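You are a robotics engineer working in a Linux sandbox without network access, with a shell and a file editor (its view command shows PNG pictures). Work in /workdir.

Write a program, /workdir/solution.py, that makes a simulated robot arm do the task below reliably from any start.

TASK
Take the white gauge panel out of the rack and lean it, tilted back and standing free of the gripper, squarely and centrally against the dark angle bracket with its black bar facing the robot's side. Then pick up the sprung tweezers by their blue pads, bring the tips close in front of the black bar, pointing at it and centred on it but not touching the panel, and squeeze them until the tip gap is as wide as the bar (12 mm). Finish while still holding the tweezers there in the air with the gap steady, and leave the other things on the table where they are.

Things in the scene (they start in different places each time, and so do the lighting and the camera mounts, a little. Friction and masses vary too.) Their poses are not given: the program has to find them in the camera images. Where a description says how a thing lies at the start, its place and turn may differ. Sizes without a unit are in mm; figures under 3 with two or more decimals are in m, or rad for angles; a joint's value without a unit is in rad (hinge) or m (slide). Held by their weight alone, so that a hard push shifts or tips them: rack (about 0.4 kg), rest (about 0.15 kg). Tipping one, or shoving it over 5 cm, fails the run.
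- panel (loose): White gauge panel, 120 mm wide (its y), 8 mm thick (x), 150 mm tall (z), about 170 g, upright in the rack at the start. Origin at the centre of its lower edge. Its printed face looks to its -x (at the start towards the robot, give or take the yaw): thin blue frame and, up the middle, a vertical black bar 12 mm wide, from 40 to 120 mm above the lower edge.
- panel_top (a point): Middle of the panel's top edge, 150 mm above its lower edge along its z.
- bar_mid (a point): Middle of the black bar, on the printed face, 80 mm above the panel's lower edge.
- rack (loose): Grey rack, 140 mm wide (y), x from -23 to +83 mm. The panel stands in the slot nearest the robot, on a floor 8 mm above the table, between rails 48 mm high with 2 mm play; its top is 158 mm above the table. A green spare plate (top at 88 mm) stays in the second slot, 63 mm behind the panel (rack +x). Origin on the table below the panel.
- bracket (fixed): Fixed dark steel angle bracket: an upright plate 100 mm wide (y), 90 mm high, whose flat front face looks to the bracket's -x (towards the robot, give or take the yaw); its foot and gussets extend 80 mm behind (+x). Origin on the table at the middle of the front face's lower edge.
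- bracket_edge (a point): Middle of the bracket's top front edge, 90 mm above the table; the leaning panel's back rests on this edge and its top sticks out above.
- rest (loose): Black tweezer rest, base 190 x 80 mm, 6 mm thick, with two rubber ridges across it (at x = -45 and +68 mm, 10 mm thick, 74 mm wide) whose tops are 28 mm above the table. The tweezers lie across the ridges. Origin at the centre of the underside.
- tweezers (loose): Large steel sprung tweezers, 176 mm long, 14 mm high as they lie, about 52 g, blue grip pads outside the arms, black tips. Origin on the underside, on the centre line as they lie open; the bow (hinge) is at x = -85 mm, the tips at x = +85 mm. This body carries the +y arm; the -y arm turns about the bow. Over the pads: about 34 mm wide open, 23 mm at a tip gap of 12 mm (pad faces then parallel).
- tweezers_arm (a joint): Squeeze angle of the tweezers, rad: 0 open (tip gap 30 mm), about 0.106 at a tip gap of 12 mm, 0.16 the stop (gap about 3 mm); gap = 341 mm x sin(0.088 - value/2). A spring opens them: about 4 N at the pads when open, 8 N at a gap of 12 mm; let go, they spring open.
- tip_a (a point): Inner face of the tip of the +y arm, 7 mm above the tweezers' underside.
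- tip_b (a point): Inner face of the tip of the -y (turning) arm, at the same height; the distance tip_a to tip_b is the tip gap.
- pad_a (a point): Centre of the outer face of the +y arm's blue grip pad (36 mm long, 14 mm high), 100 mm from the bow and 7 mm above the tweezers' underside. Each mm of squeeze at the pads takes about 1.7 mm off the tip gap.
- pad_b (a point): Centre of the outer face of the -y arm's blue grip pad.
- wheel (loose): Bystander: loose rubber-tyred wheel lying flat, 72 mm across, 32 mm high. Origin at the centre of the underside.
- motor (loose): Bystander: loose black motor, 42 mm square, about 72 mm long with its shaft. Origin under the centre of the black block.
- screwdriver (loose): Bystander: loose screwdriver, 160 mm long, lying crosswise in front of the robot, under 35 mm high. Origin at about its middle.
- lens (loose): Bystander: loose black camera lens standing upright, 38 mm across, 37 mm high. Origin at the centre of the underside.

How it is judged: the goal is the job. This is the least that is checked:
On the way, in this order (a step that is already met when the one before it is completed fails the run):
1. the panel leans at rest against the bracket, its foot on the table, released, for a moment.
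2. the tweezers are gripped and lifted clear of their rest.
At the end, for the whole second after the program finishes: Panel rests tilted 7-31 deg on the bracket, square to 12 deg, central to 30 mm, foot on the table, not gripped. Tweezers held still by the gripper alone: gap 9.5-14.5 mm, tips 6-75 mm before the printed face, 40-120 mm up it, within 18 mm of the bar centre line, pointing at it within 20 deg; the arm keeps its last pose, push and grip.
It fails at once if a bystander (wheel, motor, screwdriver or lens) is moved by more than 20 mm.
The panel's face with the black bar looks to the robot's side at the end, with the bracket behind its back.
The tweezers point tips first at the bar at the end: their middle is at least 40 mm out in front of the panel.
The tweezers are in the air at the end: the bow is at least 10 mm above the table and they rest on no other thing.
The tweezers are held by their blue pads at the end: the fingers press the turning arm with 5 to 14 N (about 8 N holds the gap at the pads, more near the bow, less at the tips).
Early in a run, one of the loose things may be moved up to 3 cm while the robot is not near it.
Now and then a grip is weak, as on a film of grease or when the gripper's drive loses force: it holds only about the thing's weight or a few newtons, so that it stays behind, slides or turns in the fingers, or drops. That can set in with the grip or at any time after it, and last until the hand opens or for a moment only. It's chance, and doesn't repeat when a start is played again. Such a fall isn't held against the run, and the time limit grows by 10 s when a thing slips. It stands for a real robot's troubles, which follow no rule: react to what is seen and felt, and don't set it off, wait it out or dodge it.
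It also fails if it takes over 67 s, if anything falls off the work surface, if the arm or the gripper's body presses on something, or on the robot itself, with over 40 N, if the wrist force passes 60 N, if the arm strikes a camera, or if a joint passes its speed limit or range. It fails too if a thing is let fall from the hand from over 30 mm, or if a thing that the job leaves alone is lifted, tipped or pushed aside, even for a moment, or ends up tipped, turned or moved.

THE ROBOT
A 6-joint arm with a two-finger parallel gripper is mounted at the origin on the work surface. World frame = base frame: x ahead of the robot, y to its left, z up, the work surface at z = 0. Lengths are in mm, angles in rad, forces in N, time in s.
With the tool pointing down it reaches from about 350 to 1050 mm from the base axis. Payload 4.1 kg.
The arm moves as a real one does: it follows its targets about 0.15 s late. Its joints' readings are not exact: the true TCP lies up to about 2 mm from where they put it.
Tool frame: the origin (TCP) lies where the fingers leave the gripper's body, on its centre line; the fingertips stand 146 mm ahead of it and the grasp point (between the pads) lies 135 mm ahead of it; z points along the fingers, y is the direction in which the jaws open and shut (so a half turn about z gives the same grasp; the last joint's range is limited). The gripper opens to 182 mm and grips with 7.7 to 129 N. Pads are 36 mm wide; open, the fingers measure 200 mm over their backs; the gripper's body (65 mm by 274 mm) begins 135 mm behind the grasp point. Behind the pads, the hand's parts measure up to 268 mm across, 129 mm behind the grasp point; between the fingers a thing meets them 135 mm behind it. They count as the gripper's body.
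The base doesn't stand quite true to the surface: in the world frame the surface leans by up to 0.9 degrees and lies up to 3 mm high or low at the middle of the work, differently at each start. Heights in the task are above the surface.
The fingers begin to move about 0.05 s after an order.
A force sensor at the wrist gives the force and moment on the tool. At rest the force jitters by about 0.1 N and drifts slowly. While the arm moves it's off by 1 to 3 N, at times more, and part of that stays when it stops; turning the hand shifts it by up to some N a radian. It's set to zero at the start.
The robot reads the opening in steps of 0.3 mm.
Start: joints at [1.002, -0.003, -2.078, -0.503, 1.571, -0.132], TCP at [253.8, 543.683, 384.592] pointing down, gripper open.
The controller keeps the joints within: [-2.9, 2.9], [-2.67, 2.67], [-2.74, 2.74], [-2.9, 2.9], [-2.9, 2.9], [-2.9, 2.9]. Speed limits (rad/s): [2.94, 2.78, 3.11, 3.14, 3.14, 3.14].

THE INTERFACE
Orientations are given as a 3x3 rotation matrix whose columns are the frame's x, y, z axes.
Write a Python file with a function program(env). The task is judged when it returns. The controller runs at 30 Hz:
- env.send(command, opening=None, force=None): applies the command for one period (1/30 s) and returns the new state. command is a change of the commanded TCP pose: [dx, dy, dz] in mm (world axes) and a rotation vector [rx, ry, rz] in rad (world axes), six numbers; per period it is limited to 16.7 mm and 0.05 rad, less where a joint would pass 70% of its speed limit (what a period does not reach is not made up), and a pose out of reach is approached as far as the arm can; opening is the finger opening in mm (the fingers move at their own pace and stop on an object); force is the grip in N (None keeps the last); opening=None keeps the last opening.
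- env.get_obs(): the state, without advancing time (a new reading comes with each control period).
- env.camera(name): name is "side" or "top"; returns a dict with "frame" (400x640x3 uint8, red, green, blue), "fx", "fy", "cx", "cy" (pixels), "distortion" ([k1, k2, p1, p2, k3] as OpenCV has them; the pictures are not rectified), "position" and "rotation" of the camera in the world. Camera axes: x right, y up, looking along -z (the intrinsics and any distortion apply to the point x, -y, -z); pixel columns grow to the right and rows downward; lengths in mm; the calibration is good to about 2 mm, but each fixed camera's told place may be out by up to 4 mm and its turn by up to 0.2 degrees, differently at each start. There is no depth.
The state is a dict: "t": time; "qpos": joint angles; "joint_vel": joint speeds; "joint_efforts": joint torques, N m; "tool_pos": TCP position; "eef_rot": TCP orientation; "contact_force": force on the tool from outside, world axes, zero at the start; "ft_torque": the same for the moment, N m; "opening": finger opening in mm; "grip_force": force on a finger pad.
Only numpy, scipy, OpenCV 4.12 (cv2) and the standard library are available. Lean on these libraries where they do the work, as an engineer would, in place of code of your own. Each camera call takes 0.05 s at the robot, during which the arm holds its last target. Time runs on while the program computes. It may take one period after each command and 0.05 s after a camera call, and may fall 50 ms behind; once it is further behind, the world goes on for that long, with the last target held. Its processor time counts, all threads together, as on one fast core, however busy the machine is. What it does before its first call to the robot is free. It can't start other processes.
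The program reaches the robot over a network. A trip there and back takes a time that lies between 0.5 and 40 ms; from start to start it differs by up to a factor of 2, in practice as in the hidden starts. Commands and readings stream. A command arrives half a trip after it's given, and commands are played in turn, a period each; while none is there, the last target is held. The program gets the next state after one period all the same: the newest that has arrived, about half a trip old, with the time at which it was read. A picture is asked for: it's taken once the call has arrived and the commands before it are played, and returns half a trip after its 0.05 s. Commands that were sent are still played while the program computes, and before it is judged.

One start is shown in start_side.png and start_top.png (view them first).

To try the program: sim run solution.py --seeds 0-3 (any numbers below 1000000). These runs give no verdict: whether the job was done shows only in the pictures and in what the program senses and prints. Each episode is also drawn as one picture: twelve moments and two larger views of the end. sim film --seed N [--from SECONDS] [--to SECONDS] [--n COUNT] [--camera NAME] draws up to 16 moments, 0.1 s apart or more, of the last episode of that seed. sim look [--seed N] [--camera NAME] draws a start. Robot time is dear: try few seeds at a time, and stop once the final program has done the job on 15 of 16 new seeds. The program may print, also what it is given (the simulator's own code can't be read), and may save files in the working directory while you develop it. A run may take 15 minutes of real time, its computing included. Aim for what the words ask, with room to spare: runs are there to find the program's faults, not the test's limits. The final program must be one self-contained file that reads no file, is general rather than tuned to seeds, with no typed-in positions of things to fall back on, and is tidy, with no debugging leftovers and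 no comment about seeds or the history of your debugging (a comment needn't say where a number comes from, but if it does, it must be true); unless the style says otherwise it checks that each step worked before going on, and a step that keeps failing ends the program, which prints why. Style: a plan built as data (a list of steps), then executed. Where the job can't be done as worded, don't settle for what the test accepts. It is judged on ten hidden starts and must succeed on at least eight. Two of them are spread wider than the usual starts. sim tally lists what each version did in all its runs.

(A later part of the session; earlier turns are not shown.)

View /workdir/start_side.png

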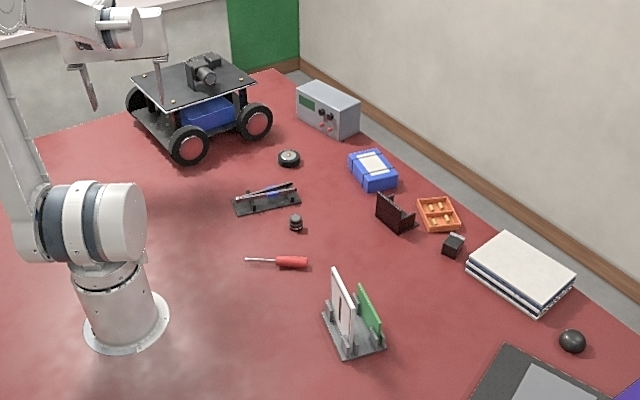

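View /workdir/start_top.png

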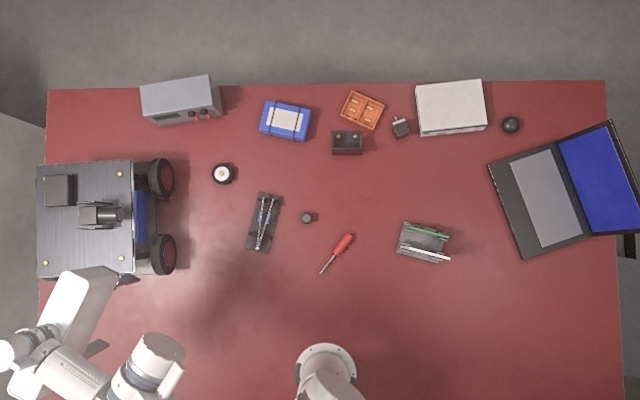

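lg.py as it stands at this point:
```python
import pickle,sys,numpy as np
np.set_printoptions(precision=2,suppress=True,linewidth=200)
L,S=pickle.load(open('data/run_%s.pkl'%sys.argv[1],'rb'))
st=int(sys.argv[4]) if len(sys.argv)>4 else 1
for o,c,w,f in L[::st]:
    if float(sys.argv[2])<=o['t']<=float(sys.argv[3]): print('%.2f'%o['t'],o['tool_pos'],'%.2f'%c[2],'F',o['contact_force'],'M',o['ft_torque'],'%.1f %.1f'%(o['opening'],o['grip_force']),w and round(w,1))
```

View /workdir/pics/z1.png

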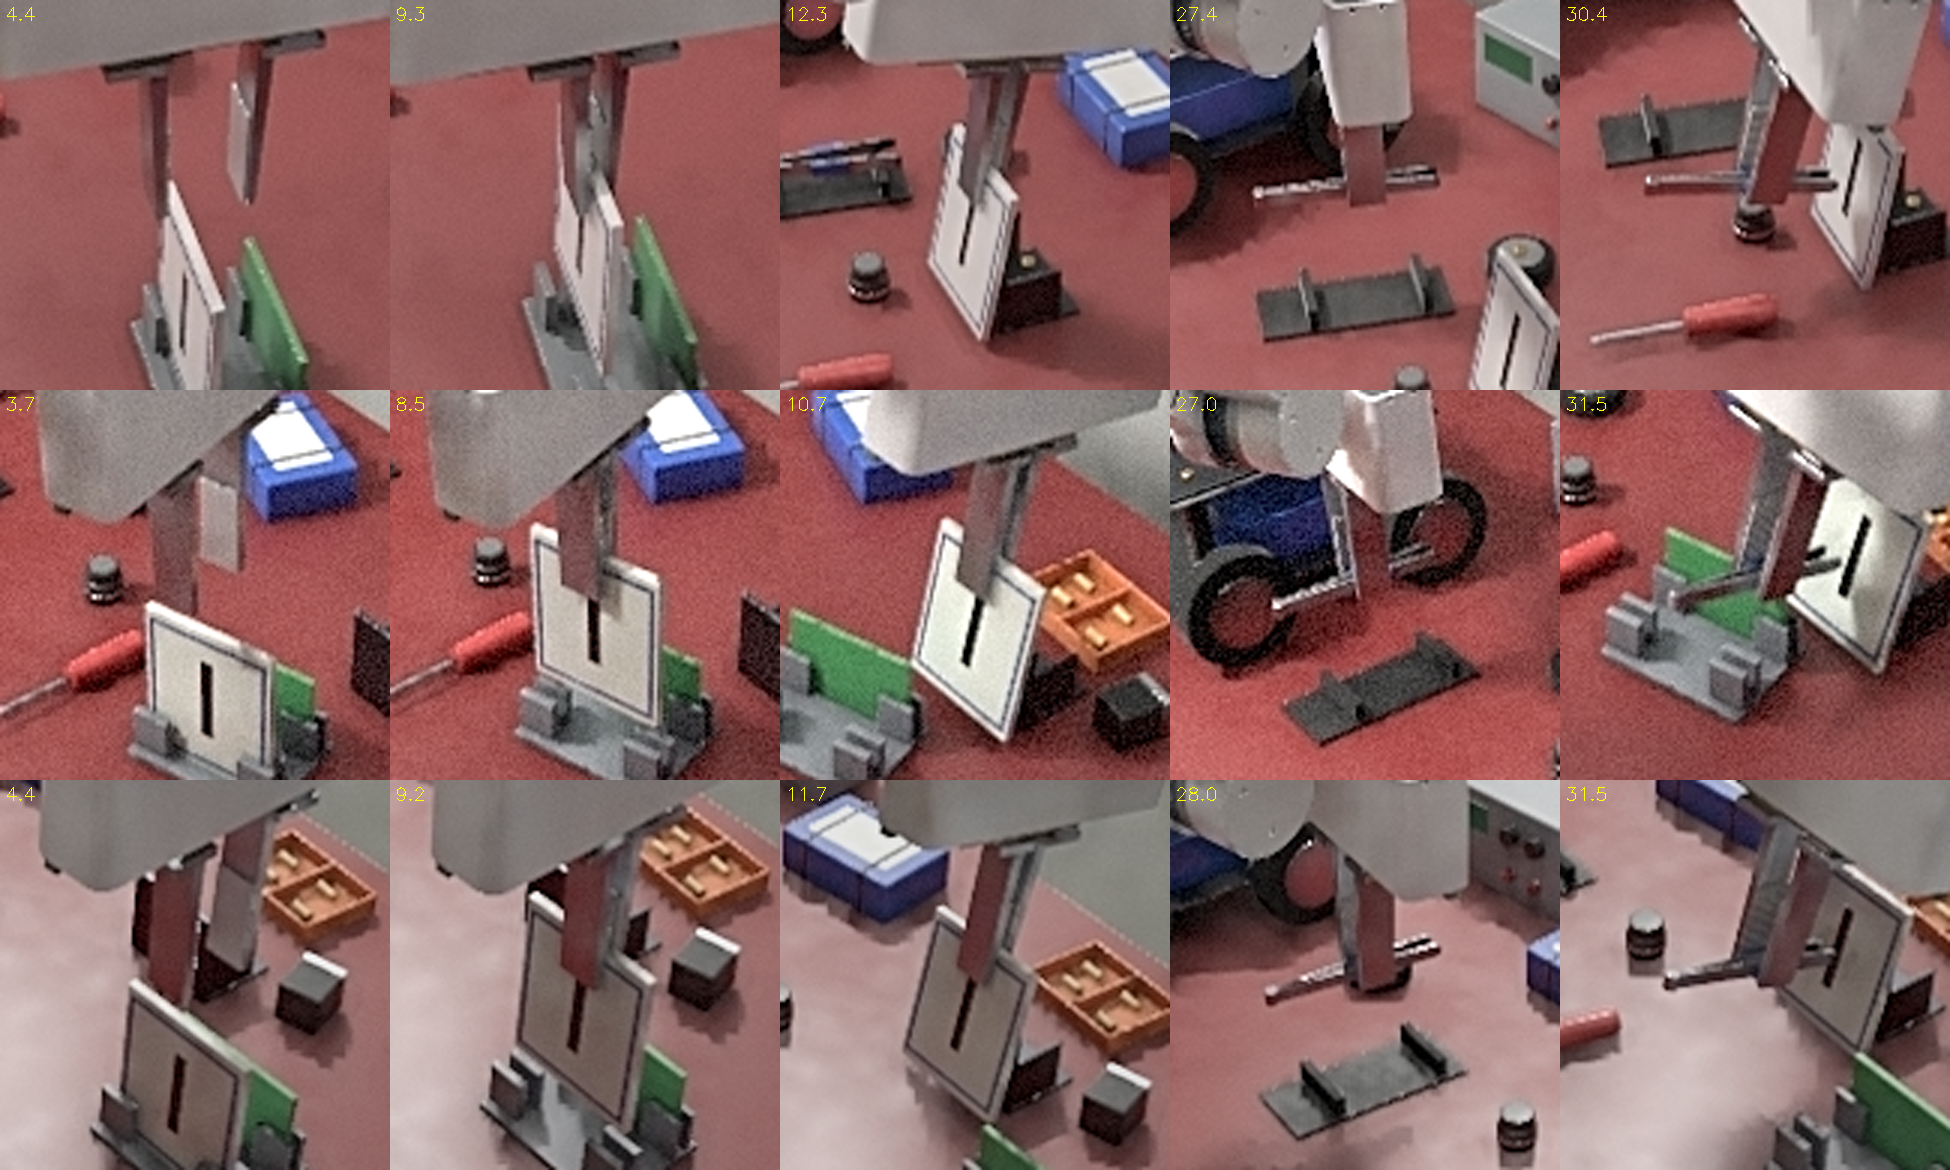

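```bash
cd /workdir; cat > solution.py <<'E'
"""Lean the gauge panel on the bracket, then hold the squeezed tweezers in front of its bar.

The job is the list PLAN at the end of the file. Each step checks its own result and raises
StepFailed if it did not work; the executor then goes back to the step named for that case.
Things are found by fitting the outlines of box models to the pictures. Units: mm, rad, N, s.
"""
import itertools
from collections import Counter, namedtuple

import cv2
import numpy as np
from scipy.optimize import minimize
from scipy.spatial.transform import Rotation

cv2.setNumThreads(1)

PERIOD = 1 / 30
GRASP_OFFSET = 135.0          # TCP to grasp point
TRAVEL_HEIGHT = 215.0         # of the grasp point with an empty hand
ATTEMPTS = 3                  # failures of one step that end the program

BRACKET_HEIGHT = 90.0
SPARE_PLATE_TOP = 88.0
RIDGE_TOP = 28.0
LEAN = np.radians(16)         # tilt of the panel on the bracket
SET_DOWN_TILT = np.radians(12)
PANEL_FORCE = 30.0

TWEEZER_FORCE = 20.0          # an upper limit: the opening sets the squeeze
PADS_CARRIED = 25.0           # widths over the blue pads
PADS_SQUEEZED = 23.0
STAND_OFF = 25.0              # tips to printed face


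class StepFailed(Exception):
    pass


def require(condition, reason):
    if not condition:
        raise StepFailed(reason)


# ---------------------------------------------------------------- geometry

def turn(rx=0.0, ry=0.0, rz=0.0):
    """Rotation about x, then y, then z (fixed axes)."""
    return Rotation.from_euler("xyz", [rx, ry, rz]).as_matrix()


def wrap(angle):
    return (angle + np.pi) % (2 * np.pi) - np.pi


class Pose:
    def __init__(self, p=(0, 0, 0), R=np.eye(3)):
        self.p, self.R = np.array(p, float), R

    def __mul__(self, other):
        return Pose(self.at(other.p), self.R @ other.R)

    def inverse(self):
        return Pose(-self.p @ self.R, self.R.T)

    def at(self, local):
        return self.p + np.asarray(local, float) @ self.R.T

    def local(self, world):
        return (np.asarray(world, float) - self.p) @ self.R

    def raised(self, dz):
        return Pose(self.p + [0, 0, dz], self.R)

    def at_height(self, z):
        return self.raised(z - self.p[2])

    @property
    def yaw(self):
        return np.arctan2(-self.R[0, 1], self.R[1, 1])

    @property
    def tilt(self):
        return np.arctan2(-self.R[2, 0], self.R[2, 2])


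def box(x, y, z, frame=Pose()):
    lo, hi = np.sort(np.array([x, y, z], float)).T
    return frame * Pose((lo + hi) / 2), (hi - lo) / 2


def placed(boxes, pose):
    return [(pose * frame, half) for frame, half in boxes]


def sight_line_hits(points, eye, boxes):
    """Whether a box lies on each point's line of sight: (in front of the point, anywhere)."""
    front, anywhere = np.zeros((2, len(points)), bool)
    for frame, half in boxes:
        origin = frame.local(points)
        t = (np.array([-half, half])[:, None] - origin) / (frame.local(eye) - origin + 1e-9)
        near, far = t.min(0).max(1), t.max(0).min(1)
        anywhere |= far > near
        front |= (far > near) & (far > 1e-3)
    return front, anywhere


# ---------------------------------------------------------------- vision

class Model:
    """A thing as parts (cue, weight, boxes); a part's cue rises inwards across its outline."""

    def __init__(self, *parts):
        self.parts = parts
        self.boxes = [b for _, _, boxes in parts for b in boxes]
        self.edges = [self._edge_samples(boxes) for _, _, boxes in parts]

    @staticmethod
    def _edge_samples(boxes, spacing=5.0):
        rows = []
        for frame, half in boxes:
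            for axis, u, v in itertools.product(range(3), (-1, 1), (-1, 1)):
                n = int(2 * half[axis] / spacing)
                unit = np.roll(np.c_[(2 * np.arange(n) + 1) / max(n, 1) - 1, [u] * n, [v] * n], axis, 1)
                rows.append(np.c_[frame.at(unit * half), np.tile(frame.R[:, axis], (n, 1))])
        return np.vstack(rows)

    def outline(self, view, pose, occluders=()):
        """Yields the visible outline of each part: (cue, points, inward image normals, weights)."""
        eye = pose.local(view.eye)
        solids = self.boxes + placed(occluders, pose.inverse())
        for (cue, weight, boxes), edges in zip(self.parts, self.edges):
            points, along = edges[:, :3], edges[:, 3:]
            across = np.cross(along, eye - points)
            length = np.linalg.norm(across, axis=1) + 1e-9
            across /= length[:, None]
            plus, minus = (sight_line_hits(points + s * across, eye, boxes)[1] for s in (0.1, -0.1))
            inward = across * np.where(plus, 1, -1)[:, None]
            keep = (plus != minus) & ~sight_line_hits(points - 0.1 * inward, eye, solids)[0]
            if keep.any():
                points, inward = points[keep], inward[keep]
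                normals = view.project(pose.at(points + inward)) - view.project(pose.at(points))
                normals /= np.linalg.norm(normals, axis=1, keepdims=True)
                yield cue, points, normals, weight * length[keep] / np.linalg.norm(eye)


class View:
    """A camera's picture with its calibration and colour cues."""

    def __init__(self, shots, earlier=None):
        shot = shots[0]
        self.rgb = np.mean([s["frame"] for s in shots], axis=0, dtype=np.float32)
        self.eye = np.array(shot["position"], float)
        self.R = np.array(shot["rotation"]) * [1, -1, -1]
        self.K = np.array([[shot["fx"], 0, shot["cx"]], [0, shot["fy"], shot["cy"]], [0, 0, 1]])
        self.distortion = np.array(shot["distortion"], float)
        r, g, b = cv2.split(self.rgb)
        total = r + g + b + 30
        self.cues = {
            "bright": np.log(np.minimum(g, b) + 30),
            "dark": -np.log(r + 30),
            "grey": 4 * (g - r) / total,
            "green": 8 * np.minimum(g - b, g - 0.9 * r).clip(0) / total,
            "blue": 6 * (b - np.maximum(r, g)).clip(0) / total,
            "brass": cv2.morphologyEx(12 * (np.minimum(r, g) - b).clip(0) / total,
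                                      cv2.MORPH_TOPHAT, np.ones((11, 11))),
        }
        if earlier is not None:
            ratio = np.log((self.rgb + 30) / (earlier.rgb + 30))
            self.cues["new"] = np.linalg.norm(ratio - np.median(ratio[::8, ::8], (0, 1)), axis=2).astype(np.float32)
        self._gradients = {}

    def project(self, points):
        c = (points - self.eye) @ self.R
        u = c[..., :2] / c[..., 2:]
        r2 = (u * u).sum(-1, keepdims=True)
        k1, k2, _, _, k3 = self.distortion
        return u * (1 + r2 * (k1 + r2 * (k2 + r2 * k3))) * self.K.diagonal()[:2] + self.K[:2, 2]

    def on_plane(self, pixels, z):
        u = cv2.undistortPoints(np.array(pixels, float).reshape(-1, 1, 2), self.K, self.distortion)[:, 0]
        rays = np.c_[u, np.ones(len(u))] @ self.R.T
        return self.eye + rays * (z - self.eye[2]) / rays[:, 2:]

    def contrast(self, cue, pixels, normals):
        """How clearly the cue rises along the normals at the pixels, from -1 to 1."""
        if cue not in self._gradients:
            self._gradients[cue] = cv2.merge([cv2.Scharr(self.cues[cue], -1, *d, scale=1 / 32)
                                              for d in ((1, 0), (0, 1))])
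        g = cv2.remap(self._gradients[cue], pixels.astype(np.float32), None, cv2.INTER_CUBIC)
        rise = g[..., 0] * normals[:, 0] + g[..., 1] * normals[:, 1]
        return rise / (abs(rise) + 0.15)

    def blobs(self, cue, levels, z, length, width, merge=1):
        """Yields (centre, heading) of the patches of a cue with the given size ranges at height z."""
        for level in levels:
            strength = self.cues[cue] - level
            mask = cv2.dilate(np.uint8(strength > 0), np.ones((merge, merge), np.uint8))
            _, labels, stats, _ = cv2.connectedComponentsWithStats(mask)
            for i in np.flatnonzero((stats[:, 4] >= 4) & (stats[:, 4] < length[1] * width[1])):
                x, y, w, h, _ = stats[i]
                window = np.s_[y:y + h, x:x + w]
                rows, cols = np.nonzero((labels[window] == i) & (strength[window] > 0))
                if len(rows) < 4:
                    continue
                points = self.on_plane(np.c_[cols + x, rows + y], z)
                variances, axes = np.linalg.eigh(np.cov(points[:, :2].T))
                short, long = np.sqrt(12 * abs(variances))
                if length[0] <= long <= length[1] and width[0] <= short <= width[1]:
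                    yield points.mean(0), np.arctan2(axes[1, 1], axes[0, 1])


Fit = namedtuple("Fit", "score pose")


def fit(views, model, place, span, occluders=(), cells=7):
    """The pose place(d), for |d| up to about span, whose outline matches the views best."""
    span, axes = np.array(span, float), np.eye(len(span))

    def cost_around(centre):
        pose = place(centre * span)
        nudged = [place((centre + 0.1 * axis) * span) for axis in axes]
        terms = []
        for view in views:
            for cue, points, normals, weights in model.outline(view, pose, occluders):
                pixels = view.project(pose.at(points))
                slope = np.array([10 * (view.project(p.at(points)) - pixels).ravel() for p in nudged])
                terms.append((view, cue, pixels, slope, normals, weights))
        total = sum(term[-1].sum() for term in terms) + 1e-9
        return lambda steps: -sum(
            (view.contrast(cue, pixels + (steps @ slope).reshape(len(steps), -1, 2), normals) @ weights
             for view, cue, pixels, slope, normals, weights in terms), np.zeros(len(steps))) / total

    zero = np.zeros(len(span))
    grid = np.array(list(itertools.product(np.linspace(-1, 1, cells), repeat=len(span))))
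    coarse = grid[cost_around(zero)(grid).argmin()]
    cost = cost_around(coarse)
    fine = minimize(lambda step: cost(step[None])[0], zero, method="Nelder-Mead",
                    options=dict(initial_simplex=np.vstack([zero, axes / cells]), xatol=0.01, fatol=1e-3))
    return Fit(-fine.fun, place((coarse + fine.x) * span))


def best(fits):
    return max(fits, key=lambda f: f.score, default=Fit(0.0, None))


def sliding(pose):
    """Poses shifted by (dx, dy) and turned by dyaw on the table."""
    return lambda d: Pose(pose.p + [d[0], d[1], 0], turn(rz=d[2]) @ pose.R)


# ---------------------------------------------------------------- the things

SIDES = (-1, 1)
ON_RACK_FLOOR = Pose((0, 0, 8))
PANEL_BODY = [box((-4, 4), (-60, 60), (0, 149.9))]
PANEL_TOP = [box((-4, 4), (-60, 60), (149.9, 150))]
PANEL_BAR = [box((-4.2, -4.1), (-6, 6), (40, 120))]
SPARE_PLATE = [box((60, 66), (-58, 58), (8, SPARE_PLATE_TOP))]
RACK_BODY = [box((-23, 83), (-70, 70), (0, 8))] + [
    box((x - 11, x + 11), (35 * s, 66 * s), (8, 48)) for x in (0, 63) for s in SIDES]
BRACKET_BODY = [box((0, 6), (-50, 50), (0, BRACKET_HEIGHT)), box((6, 80), (-50, 50), (0, 6))] + [
    box((6, 55), (45 * s, 50 * s), (6, 55)) for s in SIDES]
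BOLTS = [box((54.9, 65.1), (22.9 * s, 33.1 * s), (6, 10)) for s in SIDES]
REST_BODY = [box((-95, 95), (-40, 40), (0, 6))] + [
    box((x - 5, x + 5), (-37, 37), (6, RIDGE_TOP)) for x in (-45, 68)]
PADS = Pose((15, 0, 7))       # in the tweezers' frame
TIPS = Pose((85, 0, 7))


def tweezer_arms(length, thickness, height, half_angle=0.088):
    """The same box on both arms, measured from the bow."""
    return [box(length, np.multiply(thickness, s), height, Pose((-85, 0, 0), turn(rz=s * half_angle)))
            for s in SIDES]


def gripper_boxes(opening):
    """The gripper about its grasp point."""
    return [box((-34, 34), (-137, 137), (-260, -128))] + [
        box((-21, 21), (s * opening / 2, s * (opening / 2 + 12)), (-135, 14)) for s in SIDES]


PANEL = Model(("grey", 1, PANEL_BODY), ("bright", 2, PANEL_TOP), ("dark", 2, PANEL_BAR))
RACK = Model(("grey", 1, RACK_BODY + SPARE_PLATE), ("green", 2, SPARE_PLATE))
BRACKET = Model(("dark", 1, BRACKET_BODY), ("bright", 1, BOLTS))
REST = Model(("dark", 1, REST_BODY))
TWEEZERS = Model(("blue", 3, tweezer_arms((82, 118), (3, 8.2), (0, 14))),
                 ("bright", 1, tweezer_arms((-5, 157), (0, 3), (13.9, 14))))
HELD_TWEEZERS = Model(("new", 1, tweezer_arms((-5, 170), (0, 3), (0, 14), 0.04)))

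DOWN = np.diag([1.0, -1.0, -1.0])
PANEL_GRASP = Pose((0, 0, 122), turn(rz=np.pi / 2) @ DOWN)   # hand in the panel's frame
TWEEZER_GRASP = PADS * Pose((0, 0, -2), DOWN)                # hand in the tweezers' frame
HALF_TURN = Pose(R=turn(rz=np.pi))


def leaning(bracket, tilt, shift=0.0, yaw=0.0, foot_tilt=None):
    """The panel standing where a lean of `tilt` on the bracket puts its foot."""
    edge = bracket * Pose((-50 * abs(np.sin(yaw)), shift, 0), turn(rz=yaw))
    heel = Pose((-BRACKET_HEIGHT * np.tan(tilt), 0, 0), turn(ry=tilt if foot_tilt is None else foot_tilt))
    return edge * heel * Pose((-4, 0, 0))


def see_bracket(top):
    bolts = [centre for centre, _ in top.blobs("brass", (0.12, 0.2), 10, (0, 30), (0, 30))]
    guesses = [Pose(((a + b) / 2) * [1, 1, 0], turn(rz=np.arctan2(b[0] - a[0], a[1] - b[1]))) * Pose((-60, 0, 0))
               for a, b in itertools.permutations(bolts, 2)
               if 48 < np.linalg.norm(a - b) < 64 and a[1] - b[1] > 35]
    return best(fit([top], BRACKET, sliding(g), (5, 5, 0.08), cells=4) for g in guesses)


def see_rack(top):
    guesses = [Pose(centre * [1, 1, 0], turn(rz=heading % np.pi - np.pi / 2)) * Pose((-63, 0, 0))
               for centre, heading in top.blobs("green", (0.18, 0.28, 0.4), 75, (70, 150), (0, 35))]
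    return best(fit([top], RACK, sliding(g), (12, 16, 0.08), placed(PANEL_BODY, g * ON_RACK_FLOOR))
                for g in guesses)


def see_tweezers(top, z):
    return best(
        fit([top], TWEEZERS, sliding(Pose((*centre[:2], z), turn(rz=yaw)) * Pose((-15, 0, 0))), (6, 8, 0.14), cells=5)
        for centre, _ in top.blobs("blue", (0.1, 0.17), z + 7, (30, 70), (24, 50), merge=5)
        for yaw in np.radians(np.arange(-40, 41, 20)))


# ---------------------------------------------------------------- the robot

class Robot:
    """Moves the hand: the tool frame carried forward to the grasp point."""

    def __init__(self, env):
        self.env = env
        self.state = env.get_obs()
        self.target = self.hand
        self.watch = None     # a check that runs after every period

    @property
    def hand(self):
        return Pose(self.state["tool_pos"], np.array(self.state["eef_rot"])) * Pose((0, 0, GRASP_OFFSET))

    @property
    def opening(self):
        return self.state["opening"]

    @property
    def force(self):
        return np.array(self.state["contact_force"])

    def tick(self, pose=None, opening=None, force=None):
        pose = pose or self.target
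        tcp = (0, 0, -GRASP_OFFSET)
        spin = Rotation.from_matrix(pose.R @ self.target.R.T).as_rotvec()
        self.state = self.env.send(np.r_[pose.at(tcp) - self.target.at(tcp), spin], opening=opening, force=force)
        self.target = pose
        if self.watch:
            self.watch()

    def wait(self, seconds):
        """Holds still, and returns the wrist force at the end."""
        forces = []
        for _ in range(round(seconds / PERIOD)):
            self.tick()
            forces.append(self.force)
        return np.mean(forces[-4:], axis=0)

    def wrist_angle(self, hand):
        """Roughly the last joint's angle at a pose of the hand."""
        return wrap(np.arctan2(hand.p[1], hand.p[0]) - hand.yaw - 0.15)

    def move(self, goal, speed=450.0, limit=20.0):
        """A straight, smooth move that backs off if it meets a force over the limit."""
        start, before = self.target, self.force
        spin = Rotation.from_matrix(goal.R @ start.R.T).as_rotvec()
        if spin[2] * (self.wrist_angle(goal) - self.wrist_angle(start)) > 3:
            spin *= 1 - 2 * np.pi / np.linalg.norm(spin)   # the short way leaves the last joint's range
        length = np.linalg.norm(goal.p - start.p) + GRASP_OFFSET * np.linalg.norm(spin[:2])
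        seconds = max(np.pi / 2 * max(length / speed, np.linalg.norm(spin) / 1.4), np.sqrt(length / 300), 0.1)
        count = int(np.ceil(seconds / PERIOD))
        path = [start]
        for u in (1 - np.cos(np.linspace(0, np.pi, count + 1)[1:])) / 2:
            path.append(Pose(start.p + u * (goal.p - start.p), Rotation.from_rotvec(u * spin).as_matrix() @ start.R))
            self.tick(path[-1])
            if np.linalg.norm(self.force - before) > limit:
                for pose in path[:-14:-2]:
                    self.tick(pose)
                raise StepFailed("the hand ran into something")

    def creep(self, direction, distance, speed, stop):
        """Moves slowly until stop() holds, and says whether it did."""
        step = np.array(direction, float) * speed * PERIOD
        for _ in range(int(distance / (speed * PERIOD))):
            if stop():
                self.tick(Pose(self.target.p - 5 * step, self.target.R))   # take back the arm's lag
                return True
            self.tick(Pose(self.target.p + step, self.target.R))
        return False

    def fingers(self, opening, speed, force=None):
        count = int(abs(opening - self.opening) / (speed * PERIOD)) + 1
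        for width in np.linspace(self.opening, opening, count + 1)[1:]:
            self.tick(opening=width, force=force)

    def look(self, camera, earlier=None):
        return View([self.env.camera(camera) for _ in range(2)], earlier)


# ---------------------------------------------------------------- the steps

class Job:
    """The steps, and what they have found out so far."""

    def __init__(self, env):
        self.robot = Robot(env)
        self.viewpoint = Pose(self.robot.hand.p, DOWN)   # clear of both cameras' view of the work
        self.bracket = self.rack = self.panel = self.tweezers = None
        self.grasp = None         # the hand in the frame of the thing it holds
        self.side = None          # the latest side view with the arm out of the way
        self.side_error = None    # where the side camera sees the bracket, less where the top one does

    def look_from_viewpoint(self):
        robot = self.robot
        if np.linalg.norm(robot.target.p - self.viewpoint.p) > 1:
            robot.move(robot.target.at_height(max(TRAVEL_HEIGHT, robot.target.p[2])))
            robot.move(self.viewpoint)
        self.side = robot.look("side")
        return robot.look("top")

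    def easier_grasp(self, grasp, *poses):
        """The grasp or its half turn, whichever keeps the last joint further from its limits."""
        return min(grasp, grasp * HALF_TURN, key=lambda g: max(abs(self.robot.wrist_angle(p * g)) for p in poses))

    def find_bracket(self):
        found = see_bracket(self.look_from_viewpoint())
        require(found.score > 0.22, "the bracket is not to be seen")
        self.bracket = found.pose
        self.side_error = fit([self.side], BRACKET, sliding(found.pose), (18, 18, 0.03), cells=9).pose.p - found.pose.p

    def find_panel(self):
        top = self.look_from_viewpoint()
        rack = see_rack(top)
        require(rack.score > 0.2, "the rack is not to be seen")
        self.rack = rack.pose
        panel = fit([top], PANEL, sliding(self.rack * ON_RACK_FLOOR), (6, 12, 0.04), placed(RACK_BODY, self.rack))
        require(panel.score > 0.3, "the panel is not to be seen")
        self.panel = panel.pose

    def reach_over_panel(self):
        """Goes above the panel, and follows it if it has been moved meanwhile."""
        robot = self.robot
        self.grasp = self.easier_grasp(PANEL_GRASP, self.panel, self.bracket)
        rails = placed(RACK_BODY, self.rack)
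        before = fit([self.side], PANEL, sliding(self.panel), (18, 18, 0.03), rails, cells=9)
        robot.tick(opening=50)
        robot.move((self.panel * self.grasp).at_height(TRAVEL_HEIGHT))
        now = fit([robot.look("side")], PANEL, sliding(before.pose), (4, 4, 0.02),
                  rails + placed(gripper_boxes(50), robot.target), cells=3)
        require(now.score > 0.7 * before.score and np.linalg.norm(now.pose.p - before.pose.p) < 3,
                "the panel has moved")

    def grip_panel(self):
        robot = self.robot
        robot.move(self.panel * self.grasp * Pose((0, 0, -60)))
        robot.move(self.panel * self.grasp, 120, limit=8)
        robot.fingers(30, 100, force=8)
        free = robot.wait(0.3)
        robot.fingers(5, 30)
        normal = self.panel.R[:, 0]
        push = (robot.wait(0.3) - free) @ normal
        if abs(push) > 1:         # off centre: give way, rather than drag the rack
            away = np.sign(push) * normal
            robot.creep(away, 6, 5, lambda: (robot.force - free) @ away < 0.4)
        robot.tick(opening=0, force=PANEL_FORCE)
        robot.wait(0.2)
        require(6 < robot.opening < 11, "the fingers did not close on the panel")

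    def panel_in_hand(self):
        require(self.robot.opening > 5, "the panel slipped out of the fingers")

    def lift_panel(self):
        robot = self.robot
        robot.watch = self.panel_in_hand
        robot.move(robot.target.raised(50), 70)
        robot.move(robot.target.at_height(self.grasp.p[2] + BRACKET_HEIGHT + 20))

    def set_panel_down(self):
        robot = self.robot
        robot.watch = self.panel_in_hand
        goal = leaning(self.bracket, LEAN, foot_tilt=SET_DOWN_TILT) * self.grasp
        robot.move(goal.at_height(robot.target.p[2]))
        robot.move(goal.raised(42))   # room for a panel that has slid down in the fingers
        hanging = robot.wait(0.3)[2]

        def on_table():
            return robot.force[2] - hanging > 2.5

        landed = robot.creep((0, 0, -1), 30, 20, on_table) or robot.creep((0, 0, -1), 27, 11, on_table)
        robot.wait(0.15)
        print("landed", landed, robot.hand.p[2] - goal.p[2])

    def release_panel(self):
        robot = self.robot
        robot.fingers(36, 35)
        robot.fingers(64, 80)
        robot.move(robot.target * Pose((0, 0, -60)), 200)

    def check_lean(self):
        top = self.look_from_viewpoint()
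        self.side.eye -= self.side_error
        found = fit([top, self.side], PANEL, lambda d: leaning(self.bracket, LEAN + d[0], d[1], d[2]), (0.15, 15, 0.08))
        self.panel = found.pose
        print("lean", found.score, np.degrees(self.panel.tilt), self.bracket.local(self.panel.p), np.degrees(self.panel.yaw - self.bracket.yaw))
        require(found.score > 0.3, "the panel is not leaning on the bracket")

    def find_tweezers(self):
        top = self.look_from_viewpoint()
        found = see_tweezers(top, RIDGE_TOP)
        require(found.score > 0.25, "the tweezers are not to be seen")
        self.tweezers = found.pose

    def grip_tweezers(self):
        robot = self.robot
        self.grasp = TWEEZER_GRASP
        goal = self.tweezers * self.grasp
        robot.tick(opening=56, force=TWEEZER_FORCE)
        robot.move(goal.at_height(TRAVEL_HEIGHT))
        robot.move(goal.raised(30))
        robot.move(goal, 50, limit=6)
        robot.fingers(PADS_CARRIED, 25)
        robot.wait(0.3)
        self.tweezers_in_hand()

    def tweezers_in_hand(self):
        require(self.robot.state["grip_force"] > 3, "the fingers do not feel the tweezers' spring")

    def lift_tweezers(self):
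        robot = self.robot
        robot.watch = self.tweezers_in_hand
        robot.move(robot.target.at_height(125), 150)

    def aim_tweezers(self):
        robot = self.robot
        robot.watch = self.tweezers_in_hand
        goal = self.panel * Pose((-4 - STAND_OFF, 0, 80)) * TIPS.inverse() * self.grasp
        plate = self.rack.at(np.linspace((63, -60, 0), (63, 60, 0), 13))
        if np.linalg.norm((plate - goal.p)[:, :2], axis=1).min() < 60:
            goal = goal * Pose((0, 0, min(0, goal.p[2] - SPARE_PLATE_TOP - 34)))
        ready = (goal * Pose((-30, 0, 0))).at_height(robot.target.p[2] + 5)
        here, there = self.bracket.local([robot.target.p, ready.p])
        if here[0] > there[0]:
            robot.move(Pose(self.bracket.at((there[0], here[1], here[2])), robot.target.R))
        robot.move(ready, 350)
        robot.move(goal, 100, limit=8)

    def squeeze_tweezers(self):
        robot = self.robot
        robot.watch = self.tweezers_in_hand
        robot.fingers(PADS_SQUEEZED - 0.2, 8)
        robot.wait(0.4)
        robot.look("side")
        print("end", robot.opening, robot.state["grip_force"])


Step = namedtuple("Step", "action go_back_to")

PLAN = [
    Step(Job.find_bracket, Job.find_bracket),
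    Step(Job.find_panel, Job.find_panel),
    Step(Job.reach_over_panel, Job.find_panel),
    Step(Job.grip_panel, None),
    Step(Job.lift_panel, None),
    Step(Job.set_panel_down, None),
    Step(Job.release_panel, None),
    Step(Job.check_lean, None),
    Step(Job.find_tweezers, Job.find_tweezers),
    Step(Job.grip_tweezers, None),
    Step(Job.lift_tweezers, None),
    Step(Job.aim_tweezers, None),
    Step(Job.squeeze_tweezers, None),
]


def program(env):
    job, failures, index = Job(env), Counter(), 0
    actions = [step.action for step in PLAN]
    while index < len(PLAN):
        step = PLAN[index]
        job.robot.watch = None
        try:
            step.action(job)
            index += 1
        except StepFailed as reason:
            failures[index] += 1
            print(f"{job.robot.state['t']:.1f} s, {step.action.__name__}: {reason}")
            if failures[index] == ATTEMPTS or step.go_back_to is None:
                job.robot.watch = None
                job.robot.wait(2)
                print("Giving up: this step keeps failing.")
                return
            index = actions.index(step.go_back_to)
    print("Done.")
E
cat > off.py <<'E'
from solution import *
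import pickle,glob,time
np.set_printoptions(precision=1,suppress=True,linewidth=200)
for i,f in enumerate(sorted(glob.glob('data/start_*'))):
    d=pickle.load(open(f,'rb'));t0=time.process_time()
    t,s=View(d['top'][:2]),View(d['side'][:2])
    b=see_bracket(t);r=see_rack(t);w=see_tweezers(t,28)
    p=fit([t], PANEL, sliding(r.pose * ON_RACK_FLOOR), (6, 12, 0.04), placed(RACK_BODY, r.pose))
    ps=fit([s], PANEL, sliding(p.pose), (18, 18, 0.03), placed(RACK_BODY, r.pose), cells=9)
    bs=fit([s], BRACKET, sliding(b.pose), (18, 18, 0.03), cells=9)
    print(i,*['%.2f %s %.1f|'%(x.score,x.pose.p[:2],np.degrees(x.pose.yaw)) for x in(b,r,p,w)],'%.2f'%ps.score,(ps.pose.p-p.pose.p)[:2],'%.2f'%bs.score,(bs.pose.p-b.pose.p)[:2],'%.2f'%(time.process_time()-t0))
E
OMP_NUM_THREADS=1 python3 off.py
```

```text
0 0.38 [ 646.3 -159.2] 0.4| 0.39 [ 486.  -118.9] 17.0| 0.56 [ 486.2 -121.6] 18.2| 0.40 [461.1 362. ] -0.6| 0.61 [ 0.3 -9.6] 0.49 [  0.1 -14.6] 0.23
1 0.38 [545.2  36.4] -9.7| 0.41 [ 383.3 -331.5] -20.5| 0.52 [ 381.5 -330. ] -19.6| 0.41 [501.9 276.9] -21.1| 0.58 [-5.  -2.1] 0.59 [-4.7  0.8] 0.30
2 0.43 [623.3  18.2] -5.2| 0.55 [ 546.3 -208.6] -16.2| 0.54 [ 547.  -209.4] -16.2| 0.48 [463. 189.] -17.5| 0.60 [-2.4  3.5] 0.56 [1.6 9.1] 0.22
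3 0.48 [700.4  16. ] -6.3| 0.42 [ 402.6 -152.6] -8.0| 0.60 [ 397.5 -154.6] -8.6| 0.37 [468.  301.6] -4.5| 0.58 [-0.5 -0.8] 0.62 [ 2.6 -0.3] 0.25
4 0.41 [ 677.6 -119.3] 0.6| 0.52 [ 528.1 -298.1] 2.5| 0.50 [ 525.3 -299.5] 3.3| 0.47 [507.9 210.8] -2.9| 0.52 [-3.5 -3.1] 0.52 [-1.1 -4.9] 0.22
5 0.46 [643.6  99.4] -0.2| 0.51 [ 610.1 -261.5] -16.7| 0.54 [ 611.7 -262.2] -17.2| 0.45 [423.8 245.1] -12.8| 0.58 [1.4 4.2] 0.53 [-0.4  0.4] 0.28
6 0.42 [596.8  37.6] 7.0| 0.44 [ 546.6 -174.1] -4.2| 0.48 [ 546.7 -174.6] -5.0| 0.47 [443.9 369.2] 25.2| 0.60 [4.4 8. ] 0.57 [5.5 4. ] 0.21
7 0.34 [688.9  22.3] -4.8| 0.49 [ 456.2 -273.7] -11.5| 0.53 [ 454.2 -274.1] -11.0| 0.42 [503.7 156.9] -7.3| 0.56 [-2.7  2.7] 0.48 [-2.2  7.7] 0.20
8 0.37 [609.4 -85.4] -5.1| 0.42 [ 464.2 -175.5] 12.6| 0.54 [ 469.7 -174.9] 11.1| 0.47 [481.4 119.6] -9.5| 0.52 [-3. -4.] 0.52 [-4.7 -7.6] 0.33
9 0.50 [621.8 -29.7] -9.5| 0.41 [ 508.4 -285.8] 10.3| 0.60 [ 506.8 -283.2] 11.0| 0.46 [472.  215.5] 26.7| 0.53 [-9.3  2.9] 0.56 [-11.3   0.9] 0.36
10 0.36 [594.5 168.7] -3.9| 0.36 [ 417.3 -328.8] -15.2| 0.52 [ 415.9 -333. ] -14.2| 0.45 [423.2 388.7] 19.3| 0.58 [0.2 8.4] 0.36 [-0.3  8.8] 0.27
11 0.42 [599.3 -85.7] 2.1| 0.42 [ 384.7 -315.5] -19.1| 0.52 [ 382.6 -311.4] -18.5| 0.43 [476.8 133.3] 15.6| 0.61 [5.1 0.4] 0.53 [5.9 1.6] 0.42
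12 0.51 [703.1  42.1] -0.4| 0.45 [ 439.3 -151.3] -12.5| 0.53 [ 437.7 -152. ] -12.8| 0.48 [553.5 129.7] -0.2| 0.61 [-3.9  4.2] 0.61 [-6.6  2.2] 0.23
13 0.36 [648.8 134.3] 8.6| 0.49 [ 512.7 -231.6] -10.2| 0.53 [ 511.9 -230.3] -10.0| 0.39 [442.6 245.3] -5.3| 0.60 [-5.9  0.7] 0.56 [-10.5  -4.2] 0.15
14 0.40 [645.5  32.9] -11.9| 0.40 [ 435.8 -301.2] 17.2| 0.55 [ 438.6 -298.4] 15.2| 0.40 [394.9 300.5] 1.8| 0.62 [ 1.3 -1.2] 0.56 [-2.3 -7.8] 0.23
15 0.32 [527.   64.6] 6.6| 0.41 [ 437.7 -203. ] -18.1| 0.53 [ 435.9 -206.8] -18.2| 0.48 [475.7 321.7] 11.2| 0.61 [-6.1 -6.6] 0.59 [-3.9 -9.6] 0.32
```

```bash
cd /workdir; cat solution.py rec.py > dev.py; sim run dev.py --seeds 4-15 | grep -v -e drawn -e printed
```

```text
seed 4: stopped at 24.37 s: the force at the wrist passed 60 N (24.37 s, 0.22 s of it while the program computed)
  peaks (forces smoothed over 0.04 s; joint_speed as a share of its limit): {'wrist_N': 65.18, 'joint_speed': 0.35}
    landed True -0.2666888449791287
    lean 0.5666427532411913 16.574746433136134 [-31.33974406   2.44854321   1.14106381] 0.8275713688055287
seed 5: stopped at 23.45 s: the force at the wrist passed 60 N (23.45 s, 0.27 s of it while the program computed)
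  peaks (forces smoothed over 0.04 s; joint_speed as a share of its limit): {'wrist_N': 64.85, 'joint_speed': 0.44}
    landed True 2.9072374941352024
    lean 0.5432310288575095 16.151588197457823 [-31.32839842   2.15495847   1.11271844] 1.6430145583318285
seed 6: ran (11.17 s, 0.14 s of it while the program computed)
  peaks (forces smoothed over 0.04 s; joint_speed as a share of its limit): {'wrist_N': 15.67, 'joint_speed': 0.38}
    7.8 s, lift_panel: the hand ran into something
    Giving up: this step keeps failing.
    log 14964
seed 7: stopped at 24.25 s: the force at the wrist passed 60 N (24.25 s, 0.22 s of it while the program computed)
  peaks (forces smoothed over 0.04 s; joint_speed as a share of its limit): {'wrist_N': 65.01, 'joint_speed': 0.51}
    landed True 5.3282267139679504
    lean 0.586861411271974 12.464099934655813 [-24.70821607   3.16945212   0.8633114 ] 1.0463874405154017
seed 8: stopped at 24.03 s: the force at the wrist passed 60 N (24.03 s, 0.29 s of it while the program computed)
  peaks (forces smoothed over 0.04 s; joint_speed as a share of its limit): {'wrist_N': 66.84, 'joint_speed': 0.53}
    landed True -0.4205559311169651
    lean 0.5907321806735397 14.38708988752304 [-27.3171583    1.91214014   0.99388654] 0.4089011599359048
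seed 9: stopped at 25.99 s: the force at the wrist passed 60 N (25.99 s, 0.24 s of it while the program computed)
  peaks (forces smoothed over 0.04 s; joint_speed as a share of its limit): {'wrist_N': 64.42, 'joint_speed': 0.46}
    landed True -4.3313390501450755
    lean 0.6212421248602649 12.703636455391093 [-24.3971728    3.81909491   0.87963248] -0.2371127348074697
seed 10: stopped at 25.31 s: the force at the wrist passed 60 N (25.31 s, 0.24 s of it while the program computed)
  peaks (forces smoothed over 0.04 s; joint_speed as a share of its limit): {'wrist_N': 65.4, 'joint_speed': 0.44}
    landed True 0.17959336694966055
    lean 0.5610173570091794 14.824680945698505 [-27.79669698   3.31588534   1.02344883] -0.12536863213294513
seed 11: ran (29.89 s, 0.38 s of it while the program computed)
  peaks (forces smoothed over 0.04 s; joint_speed as a share of its limit): {'wrist_N': 54.49, 'joint_speed': 0.53}
    landed True -3.035590200042847
    lean 0.5450435593884032 16.753900157739018 [-32.57689648   1.50549339   1.1530458 ] 1.9144284755337957
    26.5 s, grip_tweezers: the hand ran into something
    Giving up: this step keeps failing.
    log 882
seed 12: ran (29.22 s, 0.13 s of it while the program computed)
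  peaks (forces smoothed over 0.04 s; joint_speed as a share of its limit): {'wrist_N': 9.22, 'joint_speed': 0.57}
    landed True 1.9480375951496711
    lean 0.6093070106890317 11.702242385525794 [-24.3938232    3.72132951   0.81130248] 2.1211659915893417
    25.8 s, grip_tweezers: the fingers do not feel the tweezers' spring
    Giving up: this step keeps failing.
    log 10069
seed 13: stopped at 24.69 s: the force at the wrist passed 60 N (24.69 s, 0.07 s of it while the program computed)
  peaks (forces smoothed over 0.04 s; joint_speed as a share of its limit): {'wrist_N': 67.71, 'joint_speed': 0.39}
    landed True -1.262254134784385
    lean 0.6062261786806884 11.250186768378667 [-22.31392666   3.28169993   0.78037408] -0.5608379545416148
seed 14: ran (29.68 s, 0.23 s of it while the program computed)
  peaks (forces smoothed over 0.04 s; joint_speed as a share of its limit): {'wrist_N': 10.87, 'joint_speed': 0.5}
    landed True -0.366099537083187
    lean 0.6090113724238057 13.178331020068143 [-27.32216827   4.19523176   0.9119306 ] 2.7311385105483033
    26.2 s, grip_tweezers: the fingers do not feel the tweezers' spring
    Giving up: this step keeps failing.
    log 35521
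seed 15: stopped at 23.18 s: the force at the wrist passed 60 N (23.18 s, 0.24 s of it while the program computed)
  peaks (forces smoothed over 0.04 s; joint_speed as a share of its limit): {'wrist_N': 69.72, 'joint_speed': 0.41}
    landed True 3.45284010370095
    lean 0.6071267480054919 13.947200442746794 [-27.37303004   4.56298635   0.96411056] 1.3137996816232074
12 run
```

```bash
cd /workdir; sim film --seed 14 --from 19 --to 27 --n 12; python3 lg.py 35521 16 27 8; python3 lg.py 14964 5.8 8.2 2
```

```text
picture: /workdir/pics/part_0_14.png
16.02 [681.25  26.32 348.63] 0.02 F [-0.21 -0.13  0.15] M [-0.11 -0.36  0.  ] 64.0 0.0 None
16.28 [678.97  26.51 347.87] 0.04 F [ 0.19  0.51 -0.49] M [-0.08 -0.39  0.  ] 64.0 0.0 None
16.55 [674.27  38.6  351.08] 0.06 F [ 0.67  1.18 -0.22] M [-0.07 -0.41  0.  ] 64.0 0.0 None
16.82 [666.01  56.71 353.61] 0.08 F [-0.43 -0.29  0.61] M [-0.04 -0.44  0.01] 64.0 0.0 None
17.08 [652.5   81.08 354.06] 0.11 F [-0.29 -0.21 -0.14] M [-0.   -0.48  0.  ] 64.0 0.0 None
17.35 [635.12 111.61 354.96] 0.15 F [-0.15  0.16  0.13] M [ 0.06 -0.51  0.01] 64.0 0.0 None
17.62 [613.41 147.63 356.15] 0.20 F [-0.42 -0.54 -1.18] M [ 0.15 -0.53  0.  ] 64.0 0.0 None
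17.88 [587.09 187.96 357.74] 0.26 F [-1.68  0.2  -0.22] M [ 0.25 -0.53  0.01] 64.0 0.0 None
18.15 [555.75 230.81 359.5 ] 0.33 F [ 1.24  0.52 -0.79] M [ 0.36 -0.5   0.01] 64.0 0.0 None
18.42 [509.33 303.97 361.53] 0.40 F [ 0.18 -2.18 -0.99] M [ 0.42 -0.53  0.06] 64.0 0.0 None
18.68 [426.82 411.25 360.88] 0.45 F [0.55 0.23 1.03] M [ 0.64 -0.25  0.01] 64.0 0.0 None
18.95 [331.04 506.34 360.69] 0.47 F [ 1.07 -0.39 -1.92] M [ 0.75 -0.05  0.02] 64.0 0.0 None
19.22 [226.   585.24 361.01] 0.46 F [ 0.57 -0.37 -2.03] M [0.73 0.21 0.02] 64.0 0.0 None
19.48 [116.97 645.76 360.93] 0.42 F [ 0.14 -0.38 -0.15] M [0.62 0.47 0.02] 64.0 0.0 None
19.75 [ 10.28 688.59 360.2 ] 0.36 F [ 0.46  1.08 -0.57] M [0.46 0.66 0.  ] 64.0 0.0 None
20.02 [-88.52 716.37 358.91] 0.29 F [-0.54  0.58  0.09] M [0.27 0.81 0.01] 64.0 0.0 None
20.28 [-175.21  732.66  357.32] 0.22 F [ 0.79  0.71 -1.09] M [0.08 0.9  0.01] 64.0 0.0 None
20.55 [-246.92  741.07  355.7 ] 0.16 F [ 1.43 -0.36 -1.24] M [-0.08  0.96  0.01] 64.0 0.0 None
20.82 [-305.25  745.76  353.36] 0.10 F [-0.94  0.81 -0.12] M [-0.21  0.98  0.  ] 64.0 0.0 None
21.08 [-344.21  746.75  351.14] 0.05 F [ 0.15  0.47 -0.32] M [-0.3   0.98  0.01] 64.0 0.0 None
21.94 [-364.83  747.27  351.05] 0.00 F [ 0.5   0.12 -0.21] M [-0.35  0.94 -0.01] 64.0 0.0 56
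22.21 [-362.49  742.71  350.23] -1.18 F [-1.66  3.83  0.51] M [-0.17  1.01  0.14] 56.1 0.0 None
22.48 [-329.2   678.79  340.64] -1.71 F [-0.44  2.46 -0.55] M [-0.28  0.97  0.05] 56.1 0.0 None
22.74 [-278.62  581.48  328.56] -1.18 F [ 1.48 -0.86 -1.  ] M [-0.42  0.91 -0.05] 56.1 0.0 None
23.01 [-242.02  511.15  319.31] -0.77 F [ 1.66 -0.8   0.01] M [-0.53  0.88 -0.13] 56.1 0.0 None
23.27 [-236.02  499.71  307.3 ] -10.16 F [-0.85  0.29  2.22] M [-0.34  0.8  -0.01] 56.1 0.0 None
23.54 [-236.05  499.78  233.31] -7.67 F [0.51 0.58 0.86] M [-0.37  0.96  0.01] 56.1 0.0 None
23.81 [-234.89  497.51  169.4 ] -0.43 F [-0.01  0.42 -1.94] M [-0.42  1.07 -0.01] 56.1 0.0 None
24.07 [-232.27  498.65  163.42] -1.47 F [0.45 0.74 0.71] M [-0.35  0.92 -0.  ] 56.1 0.0 None
24.34 [-230.18  497.88  149.79] -1.47 F [-0.7   0.1   0.23] M [-0.35  0.95 -0.01] 56.1 0.0 None
24.61 [-229.65  497.07  137.16] -0.43 F [ 0.34 -0.06  0.06] M [-0.35  0.97 -0.01] 56.1 0.0 None
24.88 [-229.54  496.85  133.28] 0.00 F [0.17 0.53 0.27] M [-0.36  0.96 -0.01] 53.5 0.0 51.2
25.14 [-229.58  496.93  133.4 ] 0.00 F [0.03 0.42 0.2 ] M [-0.36  0.96 -0.  ] 46.9 0.0 44.6
25.41 [-229.58  496.93  133.4 ] 0.00 F [0.25 0.58 0.12] M [-0.35  0.96 -0.01] 40.7 0.0 38.1
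25.68 [-229.58  496.93  133.4 ] 0.00 F [-0.12  0.26 -0.1 ] M [-0.36  0.96 -0.  ] 34.1 0.0 31.5
25.94 [-229.58  496.93  133.4 ] 0.00 F [-0.    0.5   0.05] M [-0.36  0.96 -0.  ] 27.6 0.0 25.0
26.21 [-229.58  496.93  133.4 ] 0.00 F [ 0.06  0.59 -0.1 ] M [-0.36  0.96 -0.01] 24.9 0.0 None
26.48 [-229.52  496.82  133.  ] 0.00 F [-0.2   0.29 -0.21] M [-0.35  0.96 -0.01] 24.9 0.0 None
26.74 [-229.49  496.77  132.83] 0.00 F [0.01 0.39 0.11] M [-0.35  0.96 -0.01] 24.9 0.0 None
5.85 [ 546.76 -175.28  266.  ] 0.00 F [-0.65 -0.15  0.25] M [-0.01  0.01 -0.02] 11.5 0.0 8.9
5.92 [ 546.76 -175.28  265.99] 0.00 F [-0.53  0.02  0.31] M [-0.    0.01 -0.02] 9.5 0.0 6.9
5.98 [ 546.72 -175.27  265.97] 0.00 F [-1.46 -0.02  4.16] M [-0.    0.43 -0.01] 8.2 8.0 5.0
6.05 [ 546.66 -175.25  265.95] 0.00 F [-1.97  0.05  6.84] M [0.   0.49 0.01] 8.2 8.0 None
6.12 [ 546.64 -175.24  265.94] 0.00 F [-2.13  0.05  7.54] M [-0.    0.5   0.01] 8.2 8.0 None
6.18 [ 546.64 -175.24  265.95] 0.00 F [-2.06  0.08  7.6 ] M [-0.01  0.5   0.  ] 8.2 8.0 None
6.25 [ 546.64 -175.24  265.94] 0.00 F [-1.88 -0.04  7.44] M [-0.01  0.5   0.01] 8.2 8.0 None
6.32 [ 546.64 -175.24  265.94] 0.00 F [-1.6   0.13  7.34] M [-0.01  0.5   0.01] 8.2 8.0 None
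6.38 [ 546.64 -175.24  265.94] 0.00 F [-1.99  0.15  7.57] M [-0.    0.5   0.01] 8.2 8.0 None
6.45 [ 546.64 -175.24  265.94] 0.00 F [-1.9   0.11  7.59] M [-0.    0.5   0.01] 8.2 8.0 None
6.52 [ 546.63 -175.23  265.94] 0.00 F [-1.42 -0.17  9.05] M [-0.05  0.46  0.  ] 8.2 8.0 None
6.58 [ 546.47 -175.17  265.83] 0.00 F [-1.62 -0.71 11.99] M [-0.22  0.47  0.02] 8.2 8.0 None
6.65 [ 546.14 -175.02  265.47] 0.00 F [-1.99 -1.52 10.95] M [-0.4   0.48  0.02] 8.2 8.0 None
6.72 [ 545.81 -174.86  265.11] 0.00 F [-1.37 -1.33 11.52] M [-0.42  0.41 -0.01] 8.2 8.0 None
6.78 [ 545.51 -174.72  264.78] 0.00 F [-1.28 -1.03 11.75] M [-0.4   0.37 -0.02] 7.9 8.0 None
6.85 [ 545.44 -174.69  264.73] 0.00 F [-2.68 -0.71 15.43] M [-0.25  0.98 -0.02] 7.9 30.0 None
6.92 [ 545.44 -174.69  264.73] 0.00 F [-2.84 -1.02 15.65] M [-0.25  0.98 -0.03] 7.9 30.0 None
6.98 [ 545.44 -174.69  264.73] 0.00 F [-2.81 -0.79 15.44] M [-0.25  0.98 -0.03] 7.9 30.0 None
7.05 [ 545.44 -174.69  264.73] 0.11 F [-2.6  -0.71 15.21] M [-0.25  0.98 -0.02] 7.9 30.0 None
7.12 [ 545.44 -174.69  264.73] 0.53 F [-2.62 -0.45 15.37] M [-0.25  0.98 -0.02] 7.9 30.0 None
7.18 [ 545.44 -174.69  264.73] 0.93 F [-2.5  -0.83 15.33] M [-0.25  0.99 -0.03] 7.9 30.0 None
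7.25 [ 545.38 -174.66  264.76] 1.30 F [-2.58 -1.    6.47] M [-0.33  0.95 -0.02] 7.9 30.0 None
7.32 [ 545.17 -174.51  265.23] 1.63 F [ 0.09  0.81 -1.23] M [-0.   -0.12  0.  ] 7.9 30.0 None
7.38 [ 543.96 -173.93  265.72] 1.91 F [ 1.37 -0.8  -3.49] M [-0.2  -0.6   0.06] 7.9 30.0 None
7.45 [ 542.67 -173.3   267.6 ] 2.11 F [ 1.29 -0.08 -2.98] M [-0.13 -0.64 -0.02] 7.9 30.0 None
7.52 [ 541.6  -172.79  270.63] 2.25 F [ 0.55 -0.38 -4.4 ] M [-0.03 -0.43 -0.01] 7.9 30.0 None
7.58 [ 541.97 -172.97  275.73] -4.44 F [-1.37 -0.59 -2.51] M [0.04 0.09 0.  ] 7.9 30.0 None
7.65 [ 543.59 -173.75  281.36] -3.68 F [ 0.32 -0.    0.54] M [-0.06 -0.12 -0.  ] 7.9 30.0 None
7.72 [ 544.21 -174.04  281.81] -2.43 F [-1.98  1.5  -0.88] M [ 0.23  0.47 -0.  ] 7.9 30.0 None
7.78 [ 545.95 -174.91  280.26] 0.00 F [-4.53  1.29  0.62] M [0.32 1.41 0.01] 7.9 30.0 None
7.85 [ 547.86 -175.84  276.91] 0.00 F [-2.37 -0.08  1.34] M [0.04 1.   0.  ] 7.9 30.0 None
7.92 [ 547.74 -175.75  272.23] 0.00 F [-0.41 -0.3  -2.56] M [-0.01  0.02 -0.01] 7.9 30.0 None
7.98 [ 546.87 -175.34  269.05] 0.00 F [-0.7  -0.19 -2.79] M [-0.    0.05 -0.  ] 7.9 30.0 None
8.05 [ 546.23 -175.02  267.78] 0.00 F [-0.62  0.05 -2.47] M [ 0.    0.05 -0.01] 7.9 30.0 None
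8.12 [ 545.96 -174.9   267.54] 0.00 F [-0.74 -0.1  -2.02] M [-0.01  0.03 -0.01] 7.9 30.0 None
8.18 [ 545.83 -174.83  267.42] 0.00 F [-0.65 -0.14 -1.71] M [-0.01  0.02 -0.02] 7.9 30.0 None
```

```bash
cd /workdir; python3 - <<'E'
s=open('solution.py').read()
def rep(a,b):
    global s
    assert s.count(a)==1,a
    s=s.replace(a,b)
rep("- hand.yaw - 0.15)","- np.arctan2(hand.R[1, 0], hand.R[0, 0]) - 0.15)")
rep("""            if np.linalg.norm(self.force - before) > limit:
""","""            if np.linalg.norm([pose.p for pose in path[-12:]] - self.hand.p, axis=1).min() > 35:
                self.wait(0.6)
                self.target = self.hand
                raise StepFailed("the arm cannot follow the path")
            if min(np.linalg.norm(self.force - before), np.linalg.norm(self.force)) > limit:
""")
rep("""        robot.move(self.panel * self.grasp * Pose((0, 0, -60)))
        robot.move(self.panel * self.grasp, 120, limit=8)
        robot.fingers(30, 100, force=8)
        free = robot.wait(0.3)
        robot.fingers(5, 30)
        normal = self.panel.R[:, 0]
        push = (robot.wait(0.3) - free) @ normal
        if abs(push) > 1:         # off centre: give way, rather than drag the rack
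            away = np.sign(push) * normal
            robot.creep(away, 6, 5, lambda: (robot.force - free) @ away < 0.4)
        robot.tick(opening=0, force=PANEL_FORCE)
        robot.wait(0.2)
""","""        goal, normal = self.panel * self.grasp, self.panel.R[:, 0]
        robot.move(goal * Pose((0, 0, -55)))
        robot.move(goal * Pose((0, 0, 6)), 130, limit=8)
        robot.move(goal, 30)      # the joints' slack is now taken up in the direction of the lift
        robot.fingers(28, 100, force=PANEL_FORCE)
        free = robot.wait(0.3)
        for width in np.arange(28, 4, -1.0):
            robot.tick(opening=width)
            push = (robot.force - free) @ normal
            if abs(push) > 1.2 and robot.opening > 10:   # one finger is early: give way to spare the rack
                robot.move(Pose(robot.target.p + np.sign(push) * normal * (robot.opening - 6) / 2, goal.R), 30)
                free = robot.wait(0.3)
        robot.tick(opening=0)
        robot.wait(0.2)
""")
rep("LEAN = np.radians(16) ","LEAN = np.radians(18) ")
rep("""        goal = self.panel * Pose((-4 - STAND_OFF, 0, 80)) * TIPS.inverse() * self.grasp
""","""        aim = Pose(self.panel.at((-4, 0, 80)), turn(ry=min(self.panel.tilt, MAX_PITCH), rz=self.panel.yaw))
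        goal = aim * Pose((-STAND_OFF, 0, 0)) * TIPS.inverse() * self.grasp
""")
rep("STAND_OFF = 25.0 ","MAX_PITCH = np.radians(15)\nSTAND_OFF = 25.0 ")
open('solution.py','w').write(s)
E
cat solution.py rec.py > dev.py; sim run dev.py --seeds 4-5 | grep -v -e printed
```

```text
seed 4: ran (28.23 s, 0.25 s of it while the program computed)
  peaks (forces smoothed over 0.04 s; joint_speed as a share of its limit): {'wrist_N': 10.35, 'joint_speed': 0.35}
    landed True -0.3569324959586453
    lean 0.5635718550567574 18.09879155369492 [-33.8358937    3.13312056   1.24262553] 0.712710289593851
    end 22.96 8.042812496423721
    Done.
    log 13336
seed 5: ran (28.53 s, 0.27 s of it while the program computed)
  peaks (forces smoothed over 0.04 s; joint_speed as a share of its limit): {'wrist_N': 9.11, 'joint_speed': 0.32}
    landed True 2.7616290725236894
    lean 0.5414094718252661 18.181284999336853 [-34.74866451   2.79690612   1.24809842] 1.6086092822691074
    end 22.96 8.049690574407578
    Done.
    log 52043
seed 4 drawn, picture: /workdir/pics/film_34_4.png
seed 5 drawn, picture: /workdir/pics/film_34_5.png
2 run
```

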